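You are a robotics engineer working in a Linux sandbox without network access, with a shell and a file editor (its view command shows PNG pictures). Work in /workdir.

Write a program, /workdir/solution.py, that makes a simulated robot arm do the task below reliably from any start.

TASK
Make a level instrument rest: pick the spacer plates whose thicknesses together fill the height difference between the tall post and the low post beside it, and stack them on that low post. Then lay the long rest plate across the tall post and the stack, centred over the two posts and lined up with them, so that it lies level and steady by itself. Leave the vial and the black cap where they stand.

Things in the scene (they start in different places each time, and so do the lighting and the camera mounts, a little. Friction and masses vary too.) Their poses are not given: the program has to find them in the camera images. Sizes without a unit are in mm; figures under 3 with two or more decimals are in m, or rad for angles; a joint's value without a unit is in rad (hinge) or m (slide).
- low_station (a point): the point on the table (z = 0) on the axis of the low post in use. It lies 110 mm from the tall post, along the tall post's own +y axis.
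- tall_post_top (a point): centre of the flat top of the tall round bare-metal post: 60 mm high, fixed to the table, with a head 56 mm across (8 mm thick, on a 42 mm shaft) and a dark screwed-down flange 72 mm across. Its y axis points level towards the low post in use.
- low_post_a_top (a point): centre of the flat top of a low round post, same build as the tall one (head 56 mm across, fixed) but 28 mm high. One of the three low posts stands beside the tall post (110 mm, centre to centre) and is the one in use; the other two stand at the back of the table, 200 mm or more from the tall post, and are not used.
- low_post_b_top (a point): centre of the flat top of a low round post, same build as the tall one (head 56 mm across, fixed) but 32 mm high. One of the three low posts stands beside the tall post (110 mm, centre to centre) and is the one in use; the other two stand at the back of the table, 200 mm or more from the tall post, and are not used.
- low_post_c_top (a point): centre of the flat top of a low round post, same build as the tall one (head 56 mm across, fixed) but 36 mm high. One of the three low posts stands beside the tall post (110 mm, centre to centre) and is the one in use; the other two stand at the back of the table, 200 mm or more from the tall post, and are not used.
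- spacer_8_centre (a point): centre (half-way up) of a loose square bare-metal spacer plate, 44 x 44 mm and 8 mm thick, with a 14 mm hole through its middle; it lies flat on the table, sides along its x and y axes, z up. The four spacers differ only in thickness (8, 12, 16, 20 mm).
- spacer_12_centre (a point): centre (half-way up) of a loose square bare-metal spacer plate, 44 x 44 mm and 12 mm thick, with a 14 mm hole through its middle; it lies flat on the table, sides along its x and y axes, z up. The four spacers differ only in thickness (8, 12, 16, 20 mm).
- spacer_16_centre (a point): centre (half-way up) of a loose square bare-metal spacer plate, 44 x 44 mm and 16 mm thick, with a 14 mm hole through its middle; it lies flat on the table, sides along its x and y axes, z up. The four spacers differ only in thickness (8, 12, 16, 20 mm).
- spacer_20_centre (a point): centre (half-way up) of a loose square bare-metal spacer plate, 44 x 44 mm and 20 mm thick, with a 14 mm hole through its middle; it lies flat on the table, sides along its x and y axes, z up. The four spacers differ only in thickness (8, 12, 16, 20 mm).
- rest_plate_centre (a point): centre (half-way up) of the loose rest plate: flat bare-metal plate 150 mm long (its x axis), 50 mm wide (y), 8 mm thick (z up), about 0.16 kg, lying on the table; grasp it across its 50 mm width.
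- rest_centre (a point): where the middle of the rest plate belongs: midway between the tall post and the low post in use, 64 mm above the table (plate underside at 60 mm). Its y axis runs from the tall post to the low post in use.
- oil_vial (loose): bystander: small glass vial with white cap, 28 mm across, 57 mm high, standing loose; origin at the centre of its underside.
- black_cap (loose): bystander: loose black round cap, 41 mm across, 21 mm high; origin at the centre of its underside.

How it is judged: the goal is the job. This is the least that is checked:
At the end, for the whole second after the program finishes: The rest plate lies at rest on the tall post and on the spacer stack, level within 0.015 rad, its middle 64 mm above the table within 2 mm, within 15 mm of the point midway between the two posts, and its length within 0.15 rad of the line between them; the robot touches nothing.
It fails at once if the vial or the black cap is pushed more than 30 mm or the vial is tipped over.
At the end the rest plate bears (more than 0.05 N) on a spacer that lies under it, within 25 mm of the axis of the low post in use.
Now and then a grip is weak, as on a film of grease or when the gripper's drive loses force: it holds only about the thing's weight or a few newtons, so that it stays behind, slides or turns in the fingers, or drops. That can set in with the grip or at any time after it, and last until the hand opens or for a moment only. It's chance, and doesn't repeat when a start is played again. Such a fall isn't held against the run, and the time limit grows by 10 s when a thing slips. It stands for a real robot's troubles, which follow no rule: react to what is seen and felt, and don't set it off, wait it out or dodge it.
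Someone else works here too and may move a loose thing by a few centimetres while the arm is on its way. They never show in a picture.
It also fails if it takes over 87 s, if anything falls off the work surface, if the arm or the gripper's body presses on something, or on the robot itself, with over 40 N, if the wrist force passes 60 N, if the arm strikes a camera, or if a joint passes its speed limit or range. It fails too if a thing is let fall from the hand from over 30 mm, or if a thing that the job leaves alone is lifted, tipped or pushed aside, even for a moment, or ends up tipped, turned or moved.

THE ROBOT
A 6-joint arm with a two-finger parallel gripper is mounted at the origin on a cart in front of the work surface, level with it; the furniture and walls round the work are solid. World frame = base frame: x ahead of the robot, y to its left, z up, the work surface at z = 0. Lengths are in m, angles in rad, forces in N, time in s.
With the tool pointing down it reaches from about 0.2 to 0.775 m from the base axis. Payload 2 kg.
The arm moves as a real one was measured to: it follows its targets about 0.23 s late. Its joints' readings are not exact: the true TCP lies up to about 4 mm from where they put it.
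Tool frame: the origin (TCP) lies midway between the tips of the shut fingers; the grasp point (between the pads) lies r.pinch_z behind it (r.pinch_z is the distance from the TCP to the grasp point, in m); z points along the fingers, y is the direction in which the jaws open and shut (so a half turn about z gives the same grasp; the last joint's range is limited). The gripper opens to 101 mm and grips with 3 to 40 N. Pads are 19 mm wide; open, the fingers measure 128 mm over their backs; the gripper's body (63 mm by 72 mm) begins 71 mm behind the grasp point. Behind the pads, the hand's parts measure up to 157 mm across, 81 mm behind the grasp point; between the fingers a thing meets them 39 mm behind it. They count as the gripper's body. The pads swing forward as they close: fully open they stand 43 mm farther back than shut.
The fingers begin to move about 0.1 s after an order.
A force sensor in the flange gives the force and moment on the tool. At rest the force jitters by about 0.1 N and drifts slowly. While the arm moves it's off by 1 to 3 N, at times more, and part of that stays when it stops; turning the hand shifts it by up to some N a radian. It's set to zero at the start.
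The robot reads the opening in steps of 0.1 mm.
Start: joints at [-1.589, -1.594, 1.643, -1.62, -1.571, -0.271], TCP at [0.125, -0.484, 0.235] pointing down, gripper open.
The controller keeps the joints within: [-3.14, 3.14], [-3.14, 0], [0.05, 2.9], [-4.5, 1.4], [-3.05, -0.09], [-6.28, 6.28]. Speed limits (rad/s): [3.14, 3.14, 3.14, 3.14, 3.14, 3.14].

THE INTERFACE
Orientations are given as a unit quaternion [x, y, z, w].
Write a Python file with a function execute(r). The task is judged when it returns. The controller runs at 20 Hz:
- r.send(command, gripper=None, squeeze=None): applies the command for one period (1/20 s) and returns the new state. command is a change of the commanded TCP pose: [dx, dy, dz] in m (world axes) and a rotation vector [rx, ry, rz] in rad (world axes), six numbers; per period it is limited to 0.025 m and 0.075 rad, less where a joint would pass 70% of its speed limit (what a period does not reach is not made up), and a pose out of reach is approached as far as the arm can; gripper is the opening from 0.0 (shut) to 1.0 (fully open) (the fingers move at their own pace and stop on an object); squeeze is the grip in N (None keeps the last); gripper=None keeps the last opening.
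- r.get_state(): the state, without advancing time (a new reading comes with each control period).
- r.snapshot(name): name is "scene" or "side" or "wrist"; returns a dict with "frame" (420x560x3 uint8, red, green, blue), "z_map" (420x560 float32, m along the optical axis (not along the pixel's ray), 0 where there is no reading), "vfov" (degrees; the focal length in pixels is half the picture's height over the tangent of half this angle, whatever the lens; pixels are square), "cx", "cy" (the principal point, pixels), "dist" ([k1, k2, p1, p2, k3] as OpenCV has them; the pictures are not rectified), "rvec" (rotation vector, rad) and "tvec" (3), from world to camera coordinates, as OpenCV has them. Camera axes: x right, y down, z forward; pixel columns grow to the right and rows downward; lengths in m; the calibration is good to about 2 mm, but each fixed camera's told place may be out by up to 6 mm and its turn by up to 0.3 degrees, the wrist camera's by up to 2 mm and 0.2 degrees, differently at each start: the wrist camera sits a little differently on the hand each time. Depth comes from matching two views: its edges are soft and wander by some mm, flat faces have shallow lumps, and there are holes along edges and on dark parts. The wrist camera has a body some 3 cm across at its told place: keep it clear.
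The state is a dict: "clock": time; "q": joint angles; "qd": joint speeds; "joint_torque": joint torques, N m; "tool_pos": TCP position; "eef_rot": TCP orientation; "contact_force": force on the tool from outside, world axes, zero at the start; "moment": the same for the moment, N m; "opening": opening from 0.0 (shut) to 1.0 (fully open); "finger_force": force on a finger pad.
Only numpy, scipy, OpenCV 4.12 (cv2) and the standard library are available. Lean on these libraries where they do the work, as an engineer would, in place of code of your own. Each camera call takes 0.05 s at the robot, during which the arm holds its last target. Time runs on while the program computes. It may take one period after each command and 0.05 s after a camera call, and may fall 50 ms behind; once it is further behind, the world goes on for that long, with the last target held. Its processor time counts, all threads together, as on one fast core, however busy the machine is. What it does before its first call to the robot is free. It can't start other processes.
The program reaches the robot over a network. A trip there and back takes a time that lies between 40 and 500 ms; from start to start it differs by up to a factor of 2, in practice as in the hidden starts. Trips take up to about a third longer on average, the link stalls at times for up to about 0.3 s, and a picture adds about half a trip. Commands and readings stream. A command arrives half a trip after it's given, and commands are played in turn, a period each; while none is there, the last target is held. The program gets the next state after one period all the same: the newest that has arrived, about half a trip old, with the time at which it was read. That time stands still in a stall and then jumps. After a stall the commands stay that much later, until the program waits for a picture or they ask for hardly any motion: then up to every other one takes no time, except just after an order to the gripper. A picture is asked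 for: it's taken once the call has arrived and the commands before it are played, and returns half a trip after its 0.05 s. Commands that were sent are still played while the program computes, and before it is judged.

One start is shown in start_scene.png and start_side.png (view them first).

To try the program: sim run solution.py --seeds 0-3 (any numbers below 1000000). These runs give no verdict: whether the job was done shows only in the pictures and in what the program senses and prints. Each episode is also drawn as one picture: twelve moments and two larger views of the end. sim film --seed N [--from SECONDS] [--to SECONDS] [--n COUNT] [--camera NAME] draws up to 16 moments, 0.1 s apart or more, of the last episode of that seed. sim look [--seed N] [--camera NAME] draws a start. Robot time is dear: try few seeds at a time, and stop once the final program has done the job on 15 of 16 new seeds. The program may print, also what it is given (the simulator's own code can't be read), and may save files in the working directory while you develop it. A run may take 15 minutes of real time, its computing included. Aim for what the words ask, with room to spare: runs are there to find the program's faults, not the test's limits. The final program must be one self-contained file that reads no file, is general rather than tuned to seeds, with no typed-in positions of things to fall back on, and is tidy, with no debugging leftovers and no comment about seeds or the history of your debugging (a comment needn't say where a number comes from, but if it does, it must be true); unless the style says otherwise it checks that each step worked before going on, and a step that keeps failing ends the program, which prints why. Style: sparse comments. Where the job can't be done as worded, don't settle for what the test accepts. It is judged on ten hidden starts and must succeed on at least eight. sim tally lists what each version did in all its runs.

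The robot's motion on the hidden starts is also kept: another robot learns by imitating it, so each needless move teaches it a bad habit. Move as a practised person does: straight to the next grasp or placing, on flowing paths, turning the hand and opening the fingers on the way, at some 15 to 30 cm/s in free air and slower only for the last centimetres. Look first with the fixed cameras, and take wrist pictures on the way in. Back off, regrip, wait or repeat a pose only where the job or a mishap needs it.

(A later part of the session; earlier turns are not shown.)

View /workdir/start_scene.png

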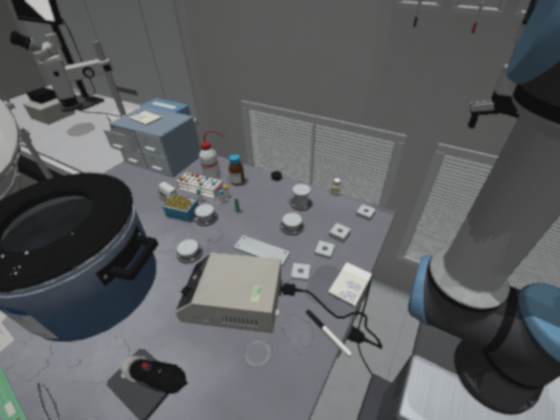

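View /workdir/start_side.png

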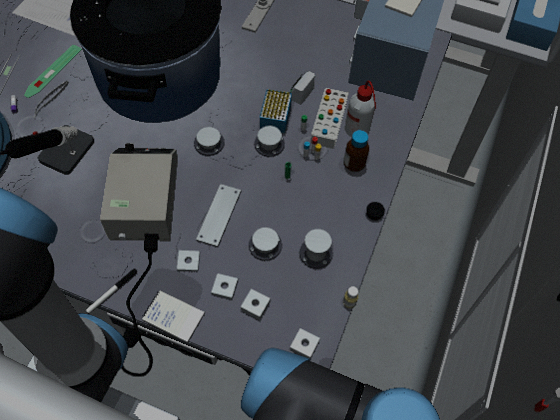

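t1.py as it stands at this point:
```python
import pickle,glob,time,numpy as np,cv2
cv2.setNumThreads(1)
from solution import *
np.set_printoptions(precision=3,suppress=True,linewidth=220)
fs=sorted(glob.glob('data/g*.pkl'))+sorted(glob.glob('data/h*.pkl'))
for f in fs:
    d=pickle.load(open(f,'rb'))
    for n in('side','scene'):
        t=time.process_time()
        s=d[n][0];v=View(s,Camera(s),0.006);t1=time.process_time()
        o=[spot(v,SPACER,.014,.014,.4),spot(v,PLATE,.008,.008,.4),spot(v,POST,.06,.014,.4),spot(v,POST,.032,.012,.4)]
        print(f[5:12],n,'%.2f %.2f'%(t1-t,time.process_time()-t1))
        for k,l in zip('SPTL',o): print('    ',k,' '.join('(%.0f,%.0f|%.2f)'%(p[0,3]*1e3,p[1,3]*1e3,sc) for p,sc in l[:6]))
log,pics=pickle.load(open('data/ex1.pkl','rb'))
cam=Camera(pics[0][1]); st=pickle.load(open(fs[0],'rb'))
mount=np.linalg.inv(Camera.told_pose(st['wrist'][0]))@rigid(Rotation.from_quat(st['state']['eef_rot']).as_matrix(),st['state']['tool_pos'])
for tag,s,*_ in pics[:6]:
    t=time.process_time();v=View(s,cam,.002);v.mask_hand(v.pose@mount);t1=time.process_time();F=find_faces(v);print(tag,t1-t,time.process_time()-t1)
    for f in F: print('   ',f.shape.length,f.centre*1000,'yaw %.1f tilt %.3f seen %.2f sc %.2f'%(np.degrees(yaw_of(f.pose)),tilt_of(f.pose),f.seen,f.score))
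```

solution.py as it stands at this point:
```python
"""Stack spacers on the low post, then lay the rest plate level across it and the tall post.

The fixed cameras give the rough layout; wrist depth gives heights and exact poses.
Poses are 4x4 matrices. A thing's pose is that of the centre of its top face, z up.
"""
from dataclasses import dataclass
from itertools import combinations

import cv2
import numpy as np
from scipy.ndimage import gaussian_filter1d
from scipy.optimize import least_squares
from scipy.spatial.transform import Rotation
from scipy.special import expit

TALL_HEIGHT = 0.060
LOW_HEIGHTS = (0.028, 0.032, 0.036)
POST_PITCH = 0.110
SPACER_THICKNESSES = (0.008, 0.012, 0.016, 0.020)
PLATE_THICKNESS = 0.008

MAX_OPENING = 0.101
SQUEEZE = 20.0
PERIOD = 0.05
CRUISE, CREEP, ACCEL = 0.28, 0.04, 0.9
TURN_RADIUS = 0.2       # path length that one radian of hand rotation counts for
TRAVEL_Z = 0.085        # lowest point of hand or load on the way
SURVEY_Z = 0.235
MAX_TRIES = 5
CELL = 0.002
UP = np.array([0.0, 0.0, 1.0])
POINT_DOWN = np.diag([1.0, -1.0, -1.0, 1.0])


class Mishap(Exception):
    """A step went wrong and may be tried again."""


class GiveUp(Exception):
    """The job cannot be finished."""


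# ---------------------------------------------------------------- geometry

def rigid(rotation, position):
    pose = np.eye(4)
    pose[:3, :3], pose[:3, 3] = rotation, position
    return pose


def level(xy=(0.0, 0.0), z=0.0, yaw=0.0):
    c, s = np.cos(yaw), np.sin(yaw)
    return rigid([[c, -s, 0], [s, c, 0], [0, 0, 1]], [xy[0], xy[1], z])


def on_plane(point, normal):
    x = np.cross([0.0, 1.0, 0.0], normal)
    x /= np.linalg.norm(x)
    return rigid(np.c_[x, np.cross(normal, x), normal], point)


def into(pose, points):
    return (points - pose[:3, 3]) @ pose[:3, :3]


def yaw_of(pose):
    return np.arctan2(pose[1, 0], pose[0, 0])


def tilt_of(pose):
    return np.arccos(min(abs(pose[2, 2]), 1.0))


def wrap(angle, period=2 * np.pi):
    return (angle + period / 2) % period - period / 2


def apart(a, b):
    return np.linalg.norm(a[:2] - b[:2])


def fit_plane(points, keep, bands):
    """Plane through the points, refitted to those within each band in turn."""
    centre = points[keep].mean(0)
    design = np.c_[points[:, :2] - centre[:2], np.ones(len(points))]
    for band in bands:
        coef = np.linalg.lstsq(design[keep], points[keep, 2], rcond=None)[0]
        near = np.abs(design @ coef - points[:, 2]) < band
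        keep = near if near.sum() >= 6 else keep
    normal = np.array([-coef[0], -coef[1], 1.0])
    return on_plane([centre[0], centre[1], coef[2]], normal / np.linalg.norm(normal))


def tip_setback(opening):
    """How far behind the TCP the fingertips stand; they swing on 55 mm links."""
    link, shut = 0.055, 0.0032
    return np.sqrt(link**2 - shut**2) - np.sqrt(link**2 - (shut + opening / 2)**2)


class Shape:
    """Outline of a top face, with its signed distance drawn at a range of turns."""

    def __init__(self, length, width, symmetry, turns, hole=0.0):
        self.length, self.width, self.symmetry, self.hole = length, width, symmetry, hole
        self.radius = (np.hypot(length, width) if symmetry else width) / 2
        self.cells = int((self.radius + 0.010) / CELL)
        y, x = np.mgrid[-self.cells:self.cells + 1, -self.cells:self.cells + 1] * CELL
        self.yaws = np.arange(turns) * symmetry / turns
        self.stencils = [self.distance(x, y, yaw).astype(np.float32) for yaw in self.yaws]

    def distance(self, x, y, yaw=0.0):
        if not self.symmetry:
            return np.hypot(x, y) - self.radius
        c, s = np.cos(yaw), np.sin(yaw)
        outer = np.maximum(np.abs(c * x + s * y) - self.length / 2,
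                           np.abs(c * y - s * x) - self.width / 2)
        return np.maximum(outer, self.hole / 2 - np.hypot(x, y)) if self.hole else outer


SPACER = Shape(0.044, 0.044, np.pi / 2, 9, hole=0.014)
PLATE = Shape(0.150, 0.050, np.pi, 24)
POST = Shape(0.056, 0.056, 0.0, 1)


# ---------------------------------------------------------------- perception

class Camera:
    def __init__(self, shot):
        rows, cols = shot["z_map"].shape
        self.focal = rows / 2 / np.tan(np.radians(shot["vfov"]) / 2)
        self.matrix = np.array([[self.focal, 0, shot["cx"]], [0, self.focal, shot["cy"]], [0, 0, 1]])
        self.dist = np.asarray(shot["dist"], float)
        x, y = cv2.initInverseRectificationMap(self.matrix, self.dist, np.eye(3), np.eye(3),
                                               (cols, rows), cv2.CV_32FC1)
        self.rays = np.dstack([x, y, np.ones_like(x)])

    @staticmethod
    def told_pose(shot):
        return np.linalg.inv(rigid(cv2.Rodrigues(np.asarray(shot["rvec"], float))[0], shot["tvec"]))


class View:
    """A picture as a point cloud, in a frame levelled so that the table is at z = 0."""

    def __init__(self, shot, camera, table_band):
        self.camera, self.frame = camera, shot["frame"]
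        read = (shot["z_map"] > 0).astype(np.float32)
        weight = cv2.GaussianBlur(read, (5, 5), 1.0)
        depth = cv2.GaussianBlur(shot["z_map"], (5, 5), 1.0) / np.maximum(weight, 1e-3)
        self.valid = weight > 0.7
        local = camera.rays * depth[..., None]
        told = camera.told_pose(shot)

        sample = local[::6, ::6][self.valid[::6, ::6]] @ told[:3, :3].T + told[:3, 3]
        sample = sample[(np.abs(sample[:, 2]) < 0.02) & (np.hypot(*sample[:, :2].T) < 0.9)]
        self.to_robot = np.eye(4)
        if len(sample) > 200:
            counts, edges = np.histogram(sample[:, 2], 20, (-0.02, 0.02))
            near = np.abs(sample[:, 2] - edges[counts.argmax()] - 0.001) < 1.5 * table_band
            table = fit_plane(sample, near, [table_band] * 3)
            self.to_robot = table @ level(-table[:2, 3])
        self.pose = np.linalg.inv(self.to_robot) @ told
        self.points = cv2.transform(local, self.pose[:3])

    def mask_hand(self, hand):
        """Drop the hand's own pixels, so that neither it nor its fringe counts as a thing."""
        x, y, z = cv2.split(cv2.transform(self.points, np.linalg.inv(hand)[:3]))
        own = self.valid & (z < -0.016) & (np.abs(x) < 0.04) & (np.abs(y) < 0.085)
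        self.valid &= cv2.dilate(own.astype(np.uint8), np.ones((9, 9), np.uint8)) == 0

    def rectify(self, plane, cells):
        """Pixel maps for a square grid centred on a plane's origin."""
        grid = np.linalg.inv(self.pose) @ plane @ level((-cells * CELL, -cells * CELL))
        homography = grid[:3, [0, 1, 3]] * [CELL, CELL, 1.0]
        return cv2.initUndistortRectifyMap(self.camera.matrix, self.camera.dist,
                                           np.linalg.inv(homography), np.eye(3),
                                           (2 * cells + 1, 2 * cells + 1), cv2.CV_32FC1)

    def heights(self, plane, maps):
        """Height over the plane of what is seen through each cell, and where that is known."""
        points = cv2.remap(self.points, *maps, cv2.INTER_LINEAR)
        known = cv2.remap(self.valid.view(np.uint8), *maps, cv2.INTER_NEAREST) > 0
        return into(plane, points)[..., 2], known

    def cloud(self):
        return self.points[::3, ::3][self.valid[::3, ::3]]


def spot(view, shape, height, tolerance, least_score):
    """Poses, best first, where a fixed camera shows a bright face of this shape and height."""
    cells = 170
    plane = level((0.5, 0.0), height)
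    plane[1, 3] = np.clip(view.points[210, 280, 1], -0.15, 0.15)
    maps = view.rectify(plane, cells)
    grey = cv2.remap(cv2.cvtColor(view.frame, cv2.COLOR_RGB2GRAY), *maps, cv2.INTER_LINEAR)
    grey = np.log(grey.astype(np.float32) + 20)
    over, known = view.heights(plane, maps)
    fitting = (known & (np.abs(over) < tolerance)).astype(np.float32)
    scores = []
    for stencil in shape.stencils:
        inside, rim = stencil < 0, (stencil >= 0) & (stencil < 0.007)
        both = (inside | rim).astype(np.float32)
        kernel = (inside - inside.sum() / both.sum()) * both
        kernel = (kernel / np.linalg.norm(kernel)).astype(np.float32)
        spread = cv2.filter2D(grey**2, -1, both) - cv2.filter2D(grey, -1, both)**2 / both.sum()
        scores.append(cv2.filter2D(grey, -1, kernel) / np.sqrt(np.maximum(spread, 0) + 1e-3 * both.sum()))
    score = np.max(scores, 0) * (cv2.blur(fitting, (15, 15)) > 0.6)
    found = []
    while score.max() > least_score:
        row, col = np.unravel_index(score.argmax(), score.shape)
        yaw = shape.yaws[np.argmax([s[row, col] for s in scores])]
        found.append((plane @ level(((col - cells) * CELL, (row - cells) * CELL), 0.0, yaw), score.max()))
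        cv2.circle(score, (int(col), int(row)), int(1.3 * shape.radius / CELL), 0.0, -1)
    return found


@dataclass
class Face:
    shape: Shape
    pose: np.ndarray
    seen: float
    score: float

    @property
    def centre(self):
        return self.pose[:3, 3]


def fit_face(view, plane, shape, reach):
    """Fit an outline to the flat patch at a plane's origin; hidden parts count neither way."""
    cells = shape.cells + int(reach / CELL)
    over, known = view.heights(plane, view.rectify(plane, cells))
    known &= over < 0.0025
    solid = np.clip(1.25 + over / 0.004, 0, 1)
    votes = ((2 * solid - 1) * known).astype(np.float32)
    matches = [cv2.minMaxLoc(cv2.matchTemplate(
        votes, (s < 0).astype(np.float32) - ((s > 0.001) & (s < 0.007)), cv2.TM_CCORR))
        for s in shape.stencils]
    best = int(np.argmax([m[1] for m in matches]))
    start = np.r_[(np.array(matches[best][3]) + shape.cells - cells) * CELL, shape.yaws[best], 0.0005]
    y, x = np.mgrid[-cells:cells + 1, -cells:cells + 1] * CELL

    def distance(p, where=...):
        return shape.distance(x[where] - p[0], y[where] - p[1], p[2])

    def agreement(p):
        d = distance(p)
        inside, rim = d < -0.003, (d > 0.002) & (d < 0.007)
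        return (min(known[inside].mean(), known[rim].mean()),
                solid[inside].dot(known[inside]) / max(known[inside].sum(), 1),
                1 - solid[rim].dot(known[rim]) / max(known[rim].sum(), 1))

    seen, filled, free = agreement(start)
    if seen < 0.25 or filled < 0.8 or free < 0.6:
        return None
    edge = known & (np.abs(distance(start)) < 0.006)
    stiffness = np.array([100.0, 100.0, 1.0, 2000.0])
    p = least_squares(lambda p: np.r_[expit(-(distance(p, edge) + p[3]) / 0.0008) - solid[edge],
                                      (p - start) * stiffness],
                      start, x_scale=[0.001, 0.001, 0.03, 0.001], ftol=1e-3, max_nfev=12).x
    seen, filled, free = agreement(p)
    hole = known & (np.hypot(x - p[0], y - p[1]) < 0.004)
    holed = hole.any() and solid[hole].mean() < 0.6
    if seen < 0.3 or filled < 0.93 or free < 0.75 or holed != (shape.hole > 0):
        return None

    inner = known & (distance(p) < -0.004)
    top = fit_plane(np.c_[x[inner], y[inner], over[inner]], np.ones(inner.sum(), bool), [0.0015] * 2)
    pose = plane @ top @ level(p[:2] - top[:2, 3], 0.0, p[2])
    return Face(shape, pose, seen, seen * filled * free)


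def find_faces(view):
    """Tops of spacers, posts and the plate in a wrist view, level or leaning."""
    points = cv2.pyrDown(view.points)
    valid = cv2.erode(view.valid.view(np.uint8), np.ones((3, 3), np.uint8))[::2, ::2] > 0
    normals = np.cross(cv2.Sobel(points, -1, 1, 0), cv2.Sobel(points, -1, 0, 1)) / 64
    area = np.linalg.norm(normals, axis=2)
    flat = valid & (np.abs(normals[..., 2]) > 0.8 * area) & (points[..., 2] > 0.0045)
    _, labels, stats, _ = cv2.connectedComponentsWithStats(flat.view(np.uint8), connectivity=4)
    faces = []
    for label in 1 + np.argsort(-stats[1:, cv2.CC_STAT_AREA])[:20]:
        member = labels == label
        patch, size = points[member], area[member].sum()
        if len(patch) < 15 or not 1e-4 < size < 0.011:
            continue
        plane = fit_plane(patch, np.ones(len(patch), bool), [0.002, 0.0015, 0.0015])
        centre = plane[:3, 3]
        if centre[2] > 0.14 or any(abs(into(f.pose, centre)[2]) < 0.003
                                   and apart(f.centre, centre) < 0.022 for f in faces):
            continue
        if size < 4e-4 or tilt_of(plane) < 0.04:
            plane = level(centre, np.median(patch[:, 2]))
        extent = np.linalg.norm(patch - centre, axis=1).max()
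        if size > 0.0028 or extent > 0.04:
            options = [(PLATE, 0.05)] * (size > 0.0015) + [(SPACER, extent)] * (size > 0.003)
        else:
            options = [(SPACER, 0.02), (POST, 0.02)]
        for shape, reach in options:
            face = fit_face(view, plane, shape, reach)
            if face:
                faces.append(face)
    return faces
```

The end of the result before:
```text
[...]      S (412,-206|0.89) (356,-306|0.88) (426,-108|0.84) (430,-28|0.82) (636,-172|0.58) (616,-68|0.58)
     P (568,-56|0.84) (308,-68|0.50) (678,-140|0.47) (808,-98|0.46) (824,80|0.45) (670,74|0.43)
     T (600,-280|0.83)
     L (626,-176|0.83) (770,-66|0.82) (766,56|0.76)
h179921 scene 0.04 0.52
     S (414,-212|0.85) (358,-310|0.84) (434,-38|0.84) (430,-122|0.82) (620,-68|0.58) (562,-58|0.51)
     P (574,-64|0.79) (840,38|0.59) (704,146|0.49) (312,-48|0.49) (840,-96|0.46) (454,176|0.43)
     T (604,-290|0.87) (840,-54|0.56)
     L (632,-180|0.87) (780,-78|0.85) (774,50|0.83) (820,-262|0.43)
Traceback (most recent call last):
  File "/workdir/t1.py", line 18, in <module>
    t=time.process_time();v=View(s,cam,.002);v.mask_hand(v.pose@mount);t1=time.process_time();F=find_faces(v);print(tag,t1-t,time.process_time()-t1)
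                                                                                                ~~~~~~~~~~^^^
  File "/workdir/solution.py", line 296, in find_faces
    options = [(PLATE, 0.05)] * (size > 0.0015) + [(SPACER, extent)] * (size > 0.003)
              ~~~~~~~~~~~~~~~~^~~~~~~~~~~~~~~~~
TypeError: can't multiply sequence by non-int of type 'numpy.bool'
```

```bash
cd /workdir; python3 - <<'E'
s=open('solution.py').read()
a=s.index('    def rectify(');b=s.index('    def heights(')
s=s[:a]+'''    def rectify(self, plane, nx, ny, cell=CELL):
        """Pixel maps for a grid reaching nx and ny cells to each side of a plane's origin."""
        grid = np.linalg.inv(self.pose) @ plane @ level((-nx * cell, -ny * cell))
        homography = grid[:3, [0, 1, 3]] * [cell, cell, 1.0]
        return cv2.initUndistortRectifyMap(self.camera.matrix, self.camera.dist,
                                           np.linalg.inv(homography), np.eye(3),
                                           (2 * nx + 1, 2 * ny + 1), cv2.CV_32FC1)

'''+s[b:]
a=s.index('def spot(');b=s.index('@dataclass\nclass Face')
s=s[:a]+'''def spot(view, shape, height, least_score=0.64):
    """Poses, best first, where a fixed camera shows a bright face of this shape and height."""
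    cell, nx, ny = 2 * CELL, 80, 140
    plane = level((sum(REACH) / 2, 0.0), height)
    maps = view.rectify(plane, nx, ny, cell)
    grey = cv2.GaussianBlur(cv2.cvtColor(view.frame, cv2.COLOR_RGB2GRAY), (3, 3), 0.7)
    grey = np.log((cv2.remap(grey, *maps, cv2.INTER_LINEAR).astype(np.float32) + 20) / 120)
    over, known = view.heights(plane, maps)
    scores = []
    for stencil in shape.stencils:
        coarse = stencil[shape.cells % 2::2, shape.cells % 2::2]
        bright, window = expit(-coarse / 0.001), (coarse < 0.007).astype(np.float32)
        kernel = (bright - bright[window > 0].mean()) * window
        count = window.sum()
        spread = cv2.filter2D(grey**2, -1, window) - cv2.filter2D(grey, -1, window)**2 / count
        scores.append(cv2.filter2D(grey, -1, kernel / np.linalg.norm(kernel))
                      / np.sqrt(np.maximum(spread, 0) + 1e-3 * count))
    fitting = cv2.blur((known & (np.abs(over) < 0.016)).astype(np.float32), (7, 7)) > 0.6
    score = np.max(scores, 0) * fitting
    found = []
    while score.max() > least_score:
        row, col = np.unravel_index(score.argmax(), score.shape)
        yaw = shape.yaws[np.argmax([s[row, col] for s in scores])]
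        pose = plane @ level(((col - nx) * cell, (row - ny) * cell), 0.0, yaw)
        if REACH[0] < np.hypot(*pose[:2, 3]) < REACH[1]:
            found.append(pose)
        cv2.circle(score, (int(col), int(row)), int(1.3 * shape.radius / cell), 0.0, -1)
    return found


'''+s[b:]
s=s.replace('view.rectify(plane, cells))','view.rectify(plane, cells, cells))')
s=s.replace('MAX_OPENING = 0.101\n','REACH = (0.2, 0.775)\nMAX_OPENING = 0.101\n')
a=s.index('        if size > 0.0028 or extent');
s=s[:a]+'''        if extent < 0.04:
            options = [(SPACER, 0.02), (POST, 0.02)]
        elif size > PLATE.length * PLATE.width:
            options = [(PLATE, 0.05), (SPACER, extent)]
        else:
            options = [(PLATE, 0.05)] if size > 0.0015 else []
        for shape, reach in options:
            face = fit_face(view, plane, shape, reach)
            if face:
                faces.append(face)
    return faces


# ---------------------------------------------------------------- motion

def rounded(corners, radius):
    """Closely spaced points along a polyline whose corners are rounded off."""
    t = np.linspace(0, 1, 25)[:, None]
    parts = [corners[0]]
    for before, corner, after in zip(corners, corners[1:], corners[2:]):
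        a, b = (corner + (end - corner) * min(share, radius / max(np.linalg.norm(end - corner), 1e-6))
                for end, share in ((before, 0.7 if before is corners[0] else 0.5),
                                   (after, 0.7 if after is corners[-1] else 0.5)))
        parts.append((1 - t)**2 * a + 2 * t * (1 - t) * corner + t**2 * b)
    line = np.vstack(parts + [corners[-1]])
    along = np.r_[0, np.cumsum(np.linalg.norm(np.diff(line, axis=0), axis=1) + 1e-9)]
    even = np.linspace(0, along[-1], 200)
    return np.stack([np.interp(even, along, axis) for axis in line.T], 1), even


def schedule(path, along, angles, creep_out, creep_in, end_speed):
    """Index along the path for each control period, within the speed and acceleration limits."""
    steps = np.hypot(np.diff(along), TURN_RADIUS * np.diff(angles)) + 1e-9
    bend = np.linalg.norm(np.gradient(np.gradient(path, axis=0), axis=0), axis=1) / np.gradient(along)**2
    speed = np.minimum(CRUISE, np.sqrt(1.5 * ACCEL / np.maximum(bend, 1e-3)).clip(0.08))
    speed[(along < creep_out) | (along[-1] - along < creep_in)] = CREEP
    speed[0], speed[-1] = min(speed[0], 0.06), end_speed
    for i, step in enumerate(steps):
        speed[i + 1] = min(speed[i + 1], np.sqrt(speed[i]**2 + 2 * ACCEL * step))
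    for i, step in reversed(list(enumerate(steps))):
        speed[i] = min(speed[i], np.sqrt(speed[i + 1]**2 + 2 * ACCEL * step))
    times = np.r_[0, np.cumsum(2 * steps / (speed[1:] + speed[:-1]))]
    ticks = np.linspace(0, times[-1], int(np.ceil(times[-1] / PERIOD)) + 1)[1:]
    return np.interp(ticks, times, np.arange(len(times)))


class Arm:
    """Streams smooth moves and watches the grip and the wrist force meanwhile."""

    def __init__(self, robot):
        self.robot = robot
        self.state = robot.get_state()
        self.target = self.pose
        self.order = MAX_OPENING
        self.holding = None

    @property
    def pose(self):
        return rigid(Rotation.from_quat(self.state["eef_rot"]).as_matrix(), self.state["tool_pos"])

    @property
    def opening(self):
        return self.state["opening"] * MAX_OPENING

    def step(self, pose):
        turn = Rotation.from_matrix(pose[:3, :3] @ self.target[:3, :3].T).as_rotvec()
        self.state = self.robot.send(np.r_[pose[:3, 3] - self.target[:3, 3], turn],
                                     self.order / MAX_OPENING, SQUEEZE)
        self.target = pose
        if self.holding and self.opening < self.holding - 0.003:
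            self.holding = None
            raise Mishap("it slipped out of the fingers")

    def dwell(self, periods):
        for _ in range(periods):
            self.step(self.target)

    def glide(self, goal, via=(), turn=(0.0, 1.0), creep_out=0.0, creep_in=0.0):
        """Move past the via points to the goal, turning within the given share of the path."""
        start = self.target
        path, along = rounded([start[:3, 3], *via, goal[:3, 3]], 0.08)
        rotvec = Rotation.from_matrix(goal[:3, :3] @ start[:3, :3].T).as_rotvec()
        share = gaussian_filter1d(np.interp(np.linspace(0, 1, len(path)), turn, (0, 1)), 10, mode="nearest")
        share = (share - share[0]) / (share[-1] - share[0])
        indices = schedule(path, along, share * np.linalg.norm(rotvec), creep_out, creep_in,
                           0.0 if creep_in else 0.06)
        table = np.c_[path, share]
        samples = np.stack([np.interp(indices, np.arange(len(path)), c) for c in table.T], 1)
        unloaded = self.state["contact_force"][2]
        for *position, turned in samples:
            self.step(rigid(Rotation.from_rotvec(turned * rotvec).as_matrix() @ start[:3, :3], position))
            if creep_in and self.state["contact_force"][2] > unloaded + 15:
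                self.back_off()

    def back_off(self):
        clear = self.pose[2, 3] + 0.005
        while self.target[2, 3] < clear:
            self.step(level(z=0.008) @ self.target)
        raise Mishap("the hand met something on the way down")

    def grip(self, width):
        self.order = width - 0.007
        for _ in range(40):
            self.dwell(1)
            if self.state["finger_force"] > SQUEEZE / 2 or self.opening < width - 0.004:
                break
        if abs(self.opening - width) > 0.003:
            raise Mishap(f"the fingers closed to {self.opening * 1000:.0f} mm")
        self.holding = width

    def release(self, opening):
        self.holding, self.order = None, opening
        self.dwell(2)


# ---------------------------------------------------------------- the job

@dataclass(eq=False)
class Piece:
    name: str
    shape: Shape
    thickness: float
    pose: np.ndarray = None
    view: View = None       # the wrist view that last showed it
    tries: int = 0

    @property
    def centre(self):
        return self.pose[:3, 3]


class Job:
    def __init__(self, robot):
        self.robot, self.arm = robot, Arm(robot)
        self.cameras = {}
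        self.spacers = [Piece(f"{t * 1000:.0f} mm spacer", SPACER, t) for t in SPACER_THICKNESSES]
        self.plate = Piece("rest plate", PLATE, PLATE_THICKNESS)
        self.tall = self.low = self.low_height = None
        self.leads = []     # where a fixed camera showed spacers
        self.needed, self.stack = [], []
        self.view = None
        self.load = None    # pose of the held piece in the hand

    def run(self):
        self.look_round()
        self.survey()
        self.choose_spacers()
        home = self.plate.pose
        while not self.finished():
            missing = [p for p in self.needed if p not in self.stack]
            piece = min(missing, key=self.urgency, default=self.plate)
            if missing and self.plate_in_the_way(piece):
                self.transfer(self.plate, lambda: home)
            else:
                self.transfer(piece, lambda: self.seat(piece))
        print("Done: the rest plate lies level on the tall post and the",
              " and ".join(p.name for p in self.stack))

    # ---- looking

    def snapshot(self, name):
        shot = self.robot.snapshot(name)
        if name not in self.cameras:
            self.cameras[name] = Camera(shot)
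        return shot

    def fixed_view(self, name):
        return View(self.snapshot(name), self.cameras[name], 0.006)

    def look_round(self):
        """Rough layout from the fixed cameras, and how the wrist camera sits on the hand."""
        shot = self.snapshot("wrist")
        self.mount = np.linalg.inv(self.arm.pose) @ Camera.told_pose(shot)
        free = cv2.medianBlur((shot["z_map"] > 0.2).astype(np.uint8), 9)
        self.elbow_room = cv2.distanceTransform(np.pad(free[1:-1, 1:-1], 1), cv2.DIST_L2, 3)
        for name in ("side", "scene") * 2:
            view = self.fixed_view(name)
            if self.tall is None:
                lows = spot(view, POST, np.mean(LOW_HEIGHTS))
                pairs = [(t[:3, 3], l[:3, 3]) for t in spot(view, POST, TALL_HEIGHT, 0.5) for l in lows
                         if abs(apart(t[:3, 3], l[:3, 3]) - POST_PITCH) < 0.015]
                self.tall, self.low = pairs[0] if pairs else (None, None)
            if self.plate.pose is None:
                self.plate.pose = next(iter(spot(view, PLATE, PLATE_THICKNESS, 0.6)), None)
            leads = spot(view, SPACER, np.mean(SPACER_THICKNESSES))[:len(self.spacers)]
            self.leads = max(self.leads, leads, key=len)
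            if self.tall is not None and self.plate.pose is not None and len(self.leads) >= 3:
                return
        raise GiveUp("the fixed cameras do not show the posts, the spacers and the plate")

    def vantage(self, musts, others):
        """Hand pose on the way to the spacers from which the wrist camera sees the most."""
        here, ahead = self.arm.target, np.mean(others, 0)
        points = np.array(musts + others)
        hands = np.array([level(ahead[:2] + (dx, dy), SURVEY_Z, yaw_of(here) + turn) @ POINT_DOWN
                          for dx in np.linspace(-0.12, 0.12, 13) for dy in np.linspace(-0.2, 0.2, 21)
                          for turn in np.linspace(-0.9, 0.9, 7)])
        cams = hands @ self.mount
        local = np.einsum("hpi,hij->hpj", points - cams[:, None, :3, 3], cams[:, :3, :3])
        camera = self.cameras["wrist"]
        pixels = (local @ camera.matrix.T / local[..., 2:]).astype(int)
        rows, cols = self.elbow_room.shape
        room = self.elbow_room[pixels[..., 1].clip(0, rows - 1), pixels[..., 0].clip(0, cols - 1)]
        hidden = np.clip(1 - room * local[..., 2] / camera.focal / 0.042, 0, 1)
        spacers = np.sort(hidden[:, len(musts):], 1)
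        spare = len(others) == len(self.spacers)
        cost = (np.linalg.norm(hands[:, :2, 3] - here[:2, 3], axis=1)
                + np.linalg.norm(hands[:, :2, 3] - ahead[:2], axis=1)
                + 0.05 * np.linalg.norm(hands[:, :2, 0] - here[:2, 0], axis=1)
                + hidden[:, :len(musts)].sum(1) + spacers.sum(1) - 0.95 * spare * spacers[:, -1])
        return hands[cost.argmin()]

    def survey(self):
        self.arm.glide(self.vantage([self.tall, self.low], [p[:3, 3] for p in self.leads]))
        self.look()
        if self.low_height is None:
            self.look_over((self.tall + self.low) / 2)
        if self.low_height is None:
            raise GiveUp("the wrist camera cannot measure the low post")

    def look(self, piece=None):
        """Take a wrist picture and bring what is known up to date. piece is the one being handled."""
        view = View(self.snapshot("wrist"), self.cameras["wrist"], 0.002)
        hand = view.pose @ np.linalg.inv(self.mount)
        view.mask_hand(hand)
        faces = sorted(find_faces(view), key=lambda f: f.score)
        self.view, self.load = view, None
        if self.arm.holding:
            for face in [f for f in faces if f.shape is piece.shape]:
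                if np.all(np.abs(into(hand, face.centre)) < (face.shape.length / 2, 0.008, 0.025)):
                    self.load = np.linalg.inv(hand) @ face.pose
                    faces = [f for f in faces if f is not face]
        for face in faces:
            if face.shape is POST:
                self.note_post(face)
            elif face.shape is SPACER:
                self.note_spacer(face, piece)
            elif face.seen > 0.45 and (apart(face.centre, self.plate.centre) < 0.1 or face.seen > 0.7):
                self.plate.pose, self.plate.view = face.pose, view
        return faces

    def look_over(self, point, piece=None):
        yaw = yaw_of(self.arm.target)
        self.travel(level(point, 0.19, yaw) @ level((-0.02, 0.0)) @ POINT_DOWN)
        self.look(piece)

    def note_post(self, face):
        if face.seen < 0.5:
            return
        height = min(LOW_HEIGHTS, key=lambda h: abs(h - face.centre[2]))
        if apart(face.centre, self.tall) < 0.025 and abs(face.centre[2] - TALL_HEIGHT) < 0.004:
            self.tall = face.centre
        elif apart(face.centre, self.low) < 0.025 and abs(face.centre[2] - height) < 0.0017:
            self.low, self.low_height = face.centre, height

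    def note_spacer(self, face, handled):
        """Tell which spacer a face belongs to from its height over the table or the low post."""
        if face.seen < 0.4:
            return
        top, flat = face.centre[2], tilt_of(face.pose) < 0.08
        options = [(p, [], p.thickness) for p in self.spacers]
        on_post = self.low_height and apart(face.centre, self.low) < 0.03
        if on_post:
            pile = sorted(self.needed, key=lambda p: p not in self.stack[:1])
            options = [(p, [], self.low_height + p.thickness) for p in pile]
            options.append((pile[-1], pile[:-1], TALL_HEIGHT))
        piece, beneath, expected = min(options, key=lambda o: abs(o[2] - top))
        if not flat or abs(expected - top) > 0.0018:
            astray = [p for p in self.needed if p.view is None and p.pose is not None] + [handled]
            piece, on_post = next((p for p in astray if p in self.needed), None), False
        if piece is None:
            return
        piece.pose, piece.view = face.pose, self.view
        if on_post:
            self.stack = beneath + [piece] * int(apart(face.centre, self.low) < 0.010)
        elif piece in self.stack:
            self.stack = self.stack[:self.stack.index(piece)]

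    def search(self, piece):
        """Look for a piece from higher up, then wherever the fixed cameras show its like."""
        self.look_over(piece.centre, piece)
        for name in ("side", "scene"):
            if piece.view is self.view:
                return
            others = [p.centre for p in self.spacers if p is not piece and p.view is not None]
            for pose in spot(self.fixed_view(name), piece.shape, piece.thickness, 0.6)[:4]:
                if piece.view is not self.view and all(apart(pose[:3, 3], c) > 0.025 for c in others):
                    self.look_over(pose[:3, 3], piece)
        if piece.view is not self.view:
            raise Mishap("it is nowhere to be seen")

    # ---- deciding

    def choose_spacers(self):
        gap = TALL_HEIGHT - self.low_height
        pairs = [pair for pair in combinations(self.spacers, 2)
                 if abs(sum(p.thickness for p in pair) - gap) < 0.001]
        self.needed = list(max(pairs, key=lambda pair: (all(p.view for p in pair), pair[0].thickness)))
        seen = [p.centre for p in self.spacers if p.view]
        unseen = max(self.leads, key=lambda lead: min((apart(lead[:3, 3], c) for c in seen), default=0))
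        for piece in self.needed:
            if piece.pose is None:
                piece.pose = level(unseen[:2, 3], piece.thickness, yaw_of(unseen))
        print(f"Low post {self.low_height * 1000:.0f} mm: stacking the",
              " and ".join(p.name for p in self.needed))

    def urgency(self, piece):
        """A spacer lying badly on the post comes first, else the nearest."""
        return -piece.centre[2] if apart(piece.centre, self.low) < 0.05 else \\
            apart(piece.centre, self.arm.target[:3, 3])

    def seat(self, piece):
        line = self.low - self.tall
        yaw = np.arctan2(line[1], line[0])
        if piece is self.plate:
            return level((self.low + self.tall) / 2, TALL_HEIGHT + piece.thickness, yaw)
        beneath = sum(p.thickness for p in self.stack if p is not piece)
        return level(self.low, self.low_height + beneath + piece.thickness, yaw)

    def plate_in_the_way(self, spacer):
        return any(PLATE.distance(*into(self.plate.pose, point)[:2]) < margin
                   and self.plate.centre[2] > point[2] - 0.01
                   for point, margin in ((self.low, 0.025), (spacer.centre, 0.02)))

    def finished(self):
        if len(self.stack) < len(self.needed) or self.plate.view is not self.view:
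            return False
        error = np.linalg.inv(self.seat(self.plate)) @ self.plate.pose
        return (np.hypot(*error[:2, 3]) < 0.009 and abs(error[2, 3]) < 0.0018
                and abs(wrap(yaw_of(error), np.pi)) < 0.09 and tilt_of(error) < 0.014)

    def choose_grasp(self, piece, seat):
        """Hand pose and opening that need the least turning and keep the fingers clear."""
        shape, pose = piece.shape, piece.pose
        if tilt_of(pose) < 0.06:
            pose = level(pose[:2, 3], pose[2, 3], yaw_of(pose))
        bite = 0.0052 + 0.6 * (piece.thickness - 0.008)
        cloud = piece.view.cloud() if piece.view else np.zeros((0, 3))
        cloud = into(pose, cloud[np.linalg.norm(cloud - pose[:3, 3], axis=1) < 0.12])
        cloud = cloud[(shape.distance(cloud[:, 0], cloud[:, 1]) > 0.004) & (cloud[:, 2] > -bite - 0.0005)]
        options = []
        for turn in np.arange(0, 2 * np.pi - 0.1, shape.symmetry):
            x, y, z = np.abs(into(level(z=-bite, yaw=turn), cloud)).T
            yaw = yaw_of(pose) + turn
            turning = abs(wrap(yaw - yaw_of(self.arm.target))) + abs(wrap(yaw_of(seat) - yaw, shape.symmetry))
            for gap in (0.009, 0.006, 0.004):
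                inner = shape.width / 2 + gap
                fingers = (x < 0.013) & (y < inner + 0.017)
                knuckles = (x < 0.018) & (y < inner + 0.038) & (z > 0.026)
                body = (x < 0.040) & (y < 0.045) & (z > 0.075)
                hits = np.sum(fingers | knuckles | body)
                options.append((max(hits - 3, 0), turning - 50 * gap, turn, 2 * inner))
        hits, _, turn, opening = min(options)
        grasp = pose @ level(z=-bite - tip_setback(shape.width), yaw=turn) @ POINT_DOWN
        return grasp, opening, hits == 0

    # ---- handling

    def travel(self, goal, hang=0.0, creep_out=0.0):
        """Arch over the things on the table. hang is how far the load reaches below the TCP."""
        goal = self.view.to_robot @ goal
        start, end = self.arm.target[:3, 3], goal[:3, 3]
        distance, height = apart(start, end), TRAVEL_Z + hang
        via = []
        if distance > 0.03 and start[2] < height - 0.015:
            via.append(np.r_[start[:2], height + 0.005])
        if distance > 0.08 and end[2] < height - 0.005:
            via.append(np.r_[end[:2] + (start - end)[:2] * 0.03 / distance, height + 0.005])
        rise = max(height - 0.02 - start[2], 0.0)
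        self.arm.glide(goal, via, (min(rise / (rise + distance + 0.03), 0.6), 1.0), creep_out)

    def short_of(self, goal, height):
        """Pose on the way in to a goal, from which to take a last picture."""
        back = (self.arm.target[:2, 3] - goal[:2, 3]) / max(apart(self.arm.target[:3, 3], goal[:3, 3]), 0.1)
        return level(0.015 * back, height) @ goal

    def descend(self, goal):
        goal = self.view.to_robot @ goal
        drop = self.arm.target[2, 3] - goal[2, 3]
        self.arm.glide(goal, [goal[:3, 3] - 0.8 * drop * goal[:3, 2]], (0.0, 0.45), creep_in=0.010)

    def pick(self, piece, seat):
        for _ in range(4):
            planned, self.arm.order, _ = self.choose_grasp(piece, seat)
            self.travel(self.short_of(planned, 0.062))
            self.look(piece)
            if piece.view is not self.view:
                self.search(piece)
                if piece in self.stack or self.finished():
                    return False
                continue
            grasp, self.arm.order, clear = self.choose_grasp(piece, seat)
            if piece in self.stack or self.finished():
                return False
            if not clear:
                raise Mishap("there is no room for the fingers")
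            if apart(grasp[:3, 3], planned[:3, 3]) < 0.025 and grasp[:3, 0] @ planned[:3, 0] > 0.9:
                break
        else:
            raise Mishap("it does not stay in view")
        self.descend(grasp)
        self.arm.dwell(2)
        self.arm.grip(piece.shape.width)
        self.load = np.linalg.inv(grasp) @ piece.pose
        return True

    def hand_for(self, piece, seat):
        """Hand pose that puts the held piece on its seat."""
        load = self.load
        if tilt_of(load) * piece.shape.length < 0.002:
            load = level(load[:2, 3], load[2, 3], yaw_of(load)) @ POINT_DOWN
        turn = wrap(yaw_of(seat) - yaw_of(self.arm.target @ load), piece.shape.symmetry)
        return level(seat[:2, 3], seat[2, 3], yaw_of(self.arm.target @ load) + turn) @ np.linalg.inv(load)

    def place(self, piece, find_seat):
        planned = self.hand_for(piece, find_seat())
        hang = self.load[2, 3] + piece.thickness
        self.travel(self.short_of(planned, 0.032), hang, creep_out=0.004)
        for _ in range(3):
            self.look(piece)
            if self.load is not None:
                break
            self.arm.dwell(4)
        else:
            raise GiveUp(f"the wrist camera cannot make out the {piece.name} in the fingers")
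        seat = find_seat()
        self.descend(level(z=0.0002) @ self.hand_for(piece, seat))
        self.arm.dwell(5)
        self.arm.release(piece.shape.width + 0.018)
        piece.pose, piece.view = seat, None
        self.withdraw(piece)
        self.look(piece)
        if piece.view is not self.view:
            raise Mishap("it is not where it was put")

    def withdraw(self, piece):
        """Rise until the piece is in full view, already leaning towards the next one."""
        here = self.arm.target
        waiting = [p for p in self.needed + [self.plate] if p is not piece and p not in self.stack]
        if not waiting:
            self.arm.glide(level(z=0.11) @ here)
            return
        ahead = (waiting[0].centre - here[:3, 3])[:2]
        goal = level(0.025 * ahead / max(np.linalg.norm(ahead), 0.025), 0.055) @ here
        self.arm.glide(goal, [here[:3, 3] + 0.05 * UP])

    def transfer(self, piece, find_seat):
        piece.tries += 1
        if piece.tries > MAX_TRIES:
            raise GiveUp(f"the {piece.name} is not in place after {MAX_TRIES} tries")
        carried = False
        try:
            carried = self.pick(piece, find_seat())
            if carried:
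                self.place(piece, find_seat)
        except Mishap as mishap:
            print(f"Trouble with the {piece.name}: {mishap}")
            self.recover(piece, carried)

    def recover(self, piece, carried):
        hand = self.arm.pose
        self.arm.release(piece.shape.width + 0.018)
        if carried:
            piece.pose = level(hand[:2, 3], piece.thickness, yaw_of(hand))
            piece.view = None
            if piece in self.stack:
                self.stack.remove(piece)
        if carried and apart(hand[:3, 3], self.low) < piece.shape.radius + 0.05:
            self.look_over((hand[:3, 3] + self.low) / 2, piece)
        elif self.arm.target[2, 3] < piece.centre[2] + 0.03:
            self.arm.glide(level(z=0.04) @ self.arm.target)


def execute(r):
    cv2.setNumThreads(1)
    try:
        Job(r).run()
    except GiveUp as reason:
        print("Giving up:", reason)
'''
open('solution.py','w').write(s)
E
cat > t1.py <<'E'
import pickle,glob,time,numpy as np,cv2
cv2.setNumThreads(1)
from solution import *
np.set_printoptions(precision=3,suppress=True,linewidth=220)
fs=sorted(glob.glob('data/g*.pkl'))+sorted(glob.glob('data/h*.pkl'))
for f in fs:
    d=pickle.load(open(f,'rb'))
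    for n in('side','scene'):
        t=time.process_time()
        s=d[n][0];v=View(s,Camera(s),0.006);t1=time.process_time()
        o=[spot(v,SPACER,.014),spot(v,PLATE,.008,.6),spot(v,POST,.06,.5),spot(v,POST,.032)]
        print(f[5:8],n[:4],'%.2f %.2f'%(t1-t,time.process_time()-t1),end='')
        for k,l in zip('SPTL',o): print(' ',k,''.join('(%.0f,%.0f)'%(p[0,3]*1e3,p[1,3]*1e3) for p in l[:6]),end='')
        print()
log,pics=pickle.load(open('data/ex1.pkl','rb'))
cam=Camera(pics[0][1]); st=pickle.load(open(fs[0],'rb'))
mount=np.linalg.inv(Camera.told_pose(st['wrist'][0]))@rigid(Rotation.from_quat(st['state']['eef_rot']).as_matrix(),st['state']['tool_pos'])
for tag,s,*_ in pics[:6]:
    t=time.process_time();v=View(s,cam,.002);v.mask_hand(v.pose@mount);t1=time.process_time();F=find_faces(v);print(tag,t1-t,time.process_time()-t1)
    for f in F: print('   ',f.shape.length,f.centre*1000,'yaw %.1f tilt %.3f seen %.2f sc %.2f'%(np.degrees(yaw_of(f.pose)),tilt_of(f.pose),f.seen,f.score))
E
OMP_NUM_THREADS=1 OPENBLAS_NUM_THREADS=1 python3 t1.py
```

```text
g0_ side 0.05 0.25  S (404,-232)(368,-304)(432,-116)(456,-24)(636,-204)  P (600,-44)  T (596,-308)  L (628,-204)(768,40)
g0_ scen 0.04 0.24  S (404,-228)(456,-32)(368,-312)(432,-120)(636,-224)  P (600,-48)  T (596,-316)  L (624,-204)(768,32)(452,-20)
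g1_ side 0.05 0.25  S (404,-232)(384,-324)(444,-44)(436,-112)  P (604,-44)  T (600,-276)  L (568,-172)
g1_ scen 0.04 0.23  S (444,-32)(404,-228)(436,-112)(384,-316)  P   T (600,-272)  L (568,-164)(432,-100)
g2_ side 0.04 0.25  S (448,-108)(396,-308)(416,-220)(448,-20)  P (608,-32)  T (588,-304)  L (616,-196)(764,-64)(768,48)
g2_ scen 0.04 0.24  S (444,-104)(440,-28)(408,-220)(388,-312)  P (604,-32)  T (580,-300)  L (612,-204)(760,-64)(764,44)(436,-16)
g3_ side 0.04 0.25  S (408,-236)(428,-328)(456,-44)(432,-112)  P (608,-36)  T (580,-320)  L (576,-208)(760,44)
g3_ scen 0.04 0.24  S (408,-236)(456,-48)(428,-120)(428,-324)  P   T (580,-320)  L (576,-208)(760,48)(424,-108)
h17 side 0.04 0.24  S (420,-120)(428,-24)(424,-308)(440,-216)(540,-40)  P (596,-36)  T (600,-308)  L (612,-196)(744,56)
h17 scen 0.04 0.26  S (420,-120)(428,-16)(440,-228)(424,-312)(760,52)  P (596,-36)(480,324)  T (604,-308)  L (612,-200)(744,60)(436,-208)
h17 side 0.04 0.24  S (432,-132)(396,-316)(424,-200)(436,-20)  P (572,-56)  T (600,-272)  L (616,-164)(756,48)
h17 scen 0.04 0.25  S (432,-132)(436,-24)(420,-216)(396,-328)(628,-184)  P (572,-64)  T (600,-284)  L (760,36)(616,-168)
h17 side 0.04 0.26  S (452,-40)(412,-124)(384,-304)(420,-216)(648,-192)  P (612,-48)  T (616,-300)  L (640,-192)(760,-52)(772,48)
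h17 scen 0.04 0.24  S (456,-32)(420,-216)(416,-120)(388,-316)(656,-208)  P (616,-48)  T (616,-300)  L (768,-52)(644,-188)(384,-296)
h17 side 0.04 0.26  S (420,-324)(412,-116)(460,-20)(396,-216)  P (596,-48)  T (616,-280)  L (632,-168)(768,-80)(768,44)
h17 scen 0.04 0.25  S (424,-320)(416,-120)(464,-28)(400,-228)  P (600,-52)  T (620,-284)  L (636,-180)(772,40)(396,-212)
h17 side 0.04 0.25  S (436,-220)(444,-116)(444,-24)(428,-324)  P (612,-36)  T (620,-308)  L (644,-200)(772,52)
h17 scen 0.04 0.25  S (448,-116)(436,-224)(448,-40)(428,-332)  P   T (620,-316)  L (644,-212)(440,-28)
h17 side 0.04 0.25  S (420,-224)(420,-140)(416,-332)(436,-44)(572,-168)(520,-64)  P (576,-64)  T (584,-280)  L (564,-172)(748,32)
h17 scen 0.04 0.26  S (440,-36)(428,-124)(428,-220)(424,-332)(580,-176)  P (584,-56)  T (592,-272)  L (572,-160)(756,40)(420,-312)
h17 side 0.04 0.26  S (444,-24)(404,-204)(428,-304)(448,-104)  P (592,-32)  T (612,-304)  L (596,-196)(756,44)
h17 scen 0.04 0.26  S (444,-28)(404,-216)(448,-108)(428,-320)(772,28)  P (592,-40)  T (612,-316)  L (596,-208)(760,40)(424,-300)
h17 side 0.04 0.27  S (432,-116)(456,-40)(412,-316)(444,-224)  P (596,-56)  T (584,-296)  L (768,-44)(760,52)(616,-188)
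h17 scen 0.04 0.25  S (452,-40)(424,-128)(440,-232)(408,-320)(768,32)  P (592,-60)(440,-88)  T (576,-300)  L (760,-44)(608,-200)(756,48)(420,-112)
h17 side 0.04 0.25  S (444,-20)(392,-316)(448,-108)(400,-224)(612,-156)  P (608,-52)  T (584,-268)  L (604,-160)(764,-44)(744,56)
h17 scen 0.04 0.25  S (404,-232)(444,-24)(448,-120)(392,-332)(612,-184)(556,-64)  P (612,-60)  T (584,-280)  L (768,-52)(604,-168)(748,44)
h17 side 0.04 0.26  S (440,-228)(428,-24)(388,-320)(432,-124)  P (616,-44)  T (612,-308)  L (588,-200)(772,36)
h17 scen 0.04 0.23  S (388,-312)(440,-224)(428,-24)(436,-124)  P   T (616,-308)  L (592,-200)(424,-16)
h17 side 0.04 0.24  S (412,-228)(384,-320)(432,-116)(436,-24)(632,-168)  P (596,-48)  T (612,-280)  L (760,-48)(624,-172)(748,56)(424,-120)
h17 scen 0.04 0.24  S (440,-16)(412,-224)(432,-120)(388,-320)(636,-184)  P (596,-48)(480,324)  T (608,-280)  L (760,-52)(624,-164)(748,56)(424,-108)
h17 side 0.04 0.26  S (356,-308)(412,-204)(432,-28)(428,-108)(636,-172)(616,-68)  P (568,-56)  T (600,-280)  L (628,-176)(772,-64)(768,56)
h17 scen 0.04 0.26  S (416,-212)(436,-36)(428,-124)(356,-312)(644,-196)  P (576,-64)  T (604,-292)  L (632,-180)(424,-108)
mov 0.014926422000000272 0.142668239999999
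    0.056 [ 604.08  -313.594   60.511] yaw 0.0 tilt 0.009 seen 0.99 sc 0.99
    0.15 [609.791 -49.991   8.529] yaw 178.3 tilt 0.004 seen 0.52 sc 0.47
    0.056 [ 636.154 -208.108   28.154] yaw 0.0 tilt 0.011 seen 1.00 sc 1.00
    0.044 [ 375.518 -307.755   16.538] yaw 23.3 tilt 0.011 seen 1.00 sc 1.00
    0.044 [ 414.944 -233.674    8.101] yaw 82.0 tilt 0.001 seen 1.00 sc 1.00
    0.044 [ 439.565 -118.822   12.313] yaw 8.5 tilt 0.025 seen 1.00 sc 1.00
    0.044 [463.789 -28.491  20.426] yaw 8.0 tilt 0.032 seen 0.67 sc 0.67
    0.056 [ 629.76  -213.694    7.512] yaw 0.0 tilt 0.037 seen 0.32 sc 0.25
still 0.004306504000000544 0.12391425499999897
    0.056 [ 604.836 -313.345   60.566] yaw 0.0 tilt 0.002 seen 1.00 sc 1.00
    0.15 [610.808 -48.813   8.227] yaw -0.8 tilt 0.015 seen 0.57 sc 0.53
    0.15 [339.113 -38.135   8.406] yaw 88.1 tilt 0.016 seen 0.39 sc 0.33
    0.056 [ 636.136 -207.207   28.34 ] yaw 0.0 tilt 0.018 seen 1.00 sc 1.00
    0.044 [ 376.033 -308.125   16.399] yaw 23.5 tilt 0.023 seen 1.00 sc 1.00
    0.044 [ 415.183 -234.148    7.947] yaw 81.0 tilt 0.013 seen 1.00 sc 1.00
    0.044 [ 440.036 -118.545   11.968] yaw 7.5 tilt 0.026 seen 1.00 sc 0.99
    0.044 [463.489 -27.789  20.087] yaw 7.6 tilt 0.023 seen 0.74 sc 0.72
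mov 0.005456264999999405 0.03326559499999959
    0.044 [ 374.927 -308.383   16.323] yaw 22.4 tilt 0.007 seen 1.00 sc 1.00
    0.044 [ 414.293 -233.766    8.265] yaw 81.2 tilt 0.004 seen 1.00 sc 1.00
    0.044 [ 439.395 -119.775   12.254] yaw 8.7 tilt 0.015 seen 0.96 sc 0.96
still 0.004537634000000068 0.03922609999999871
    0.044 [ 374.912 -308.396   16.328] yaw 23.9 tilt 0.005 seen 1.00 sc 1.00
    0.044 [ 414.073 -233.686    8.309] yaw 81.8 tilt 0.001 seen 1.00 sc 1.00
    0.044 [ 439.657 -119.741   12.44 ] yaw 5.2 tilt 0.005 seen 0.61 sc 0.61
post 0.005187453999999647 0.08367020400000058
    0.056 [ 637.009 -207.005   28.32 ] yaw 0.0 tilt 0.003 seen 1.00 sc 1.00
    0.15 [608.063 -48.616   8.311] yaw -0.7 tilt 0.007 seen 0.33 sc 0.33
    0.044 [ 440.226 -118.134   12.206] yaw 8.4 tilt 0.009 seen 0.91 sc 0.90
    0.044 [ 416.388 -231.81     7.909] yaw 82.0 tilt 0.028 seen 0.56 sc 0.56
plate 0.004414384000000382 0.059640655999999126
    0.15 [606.525 -49.373   8.305] yaw -0.4 tilt 0.003 seen 1.00 sc 1.00
    0.056 [ 633.537 -207.588   28.397] yaw -0.0 tilt 0.008 seen 0.54 sc 0.53
    0.044 [461.147 -27.303  20.608] yaw 9.1 tilt 0.016 seen 0.48 sc 0.48
    0.044 [ 412.043 -233.586    8.143] yaw 80.8 tilt 0.014 seen 0.60 sc 0.59
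```

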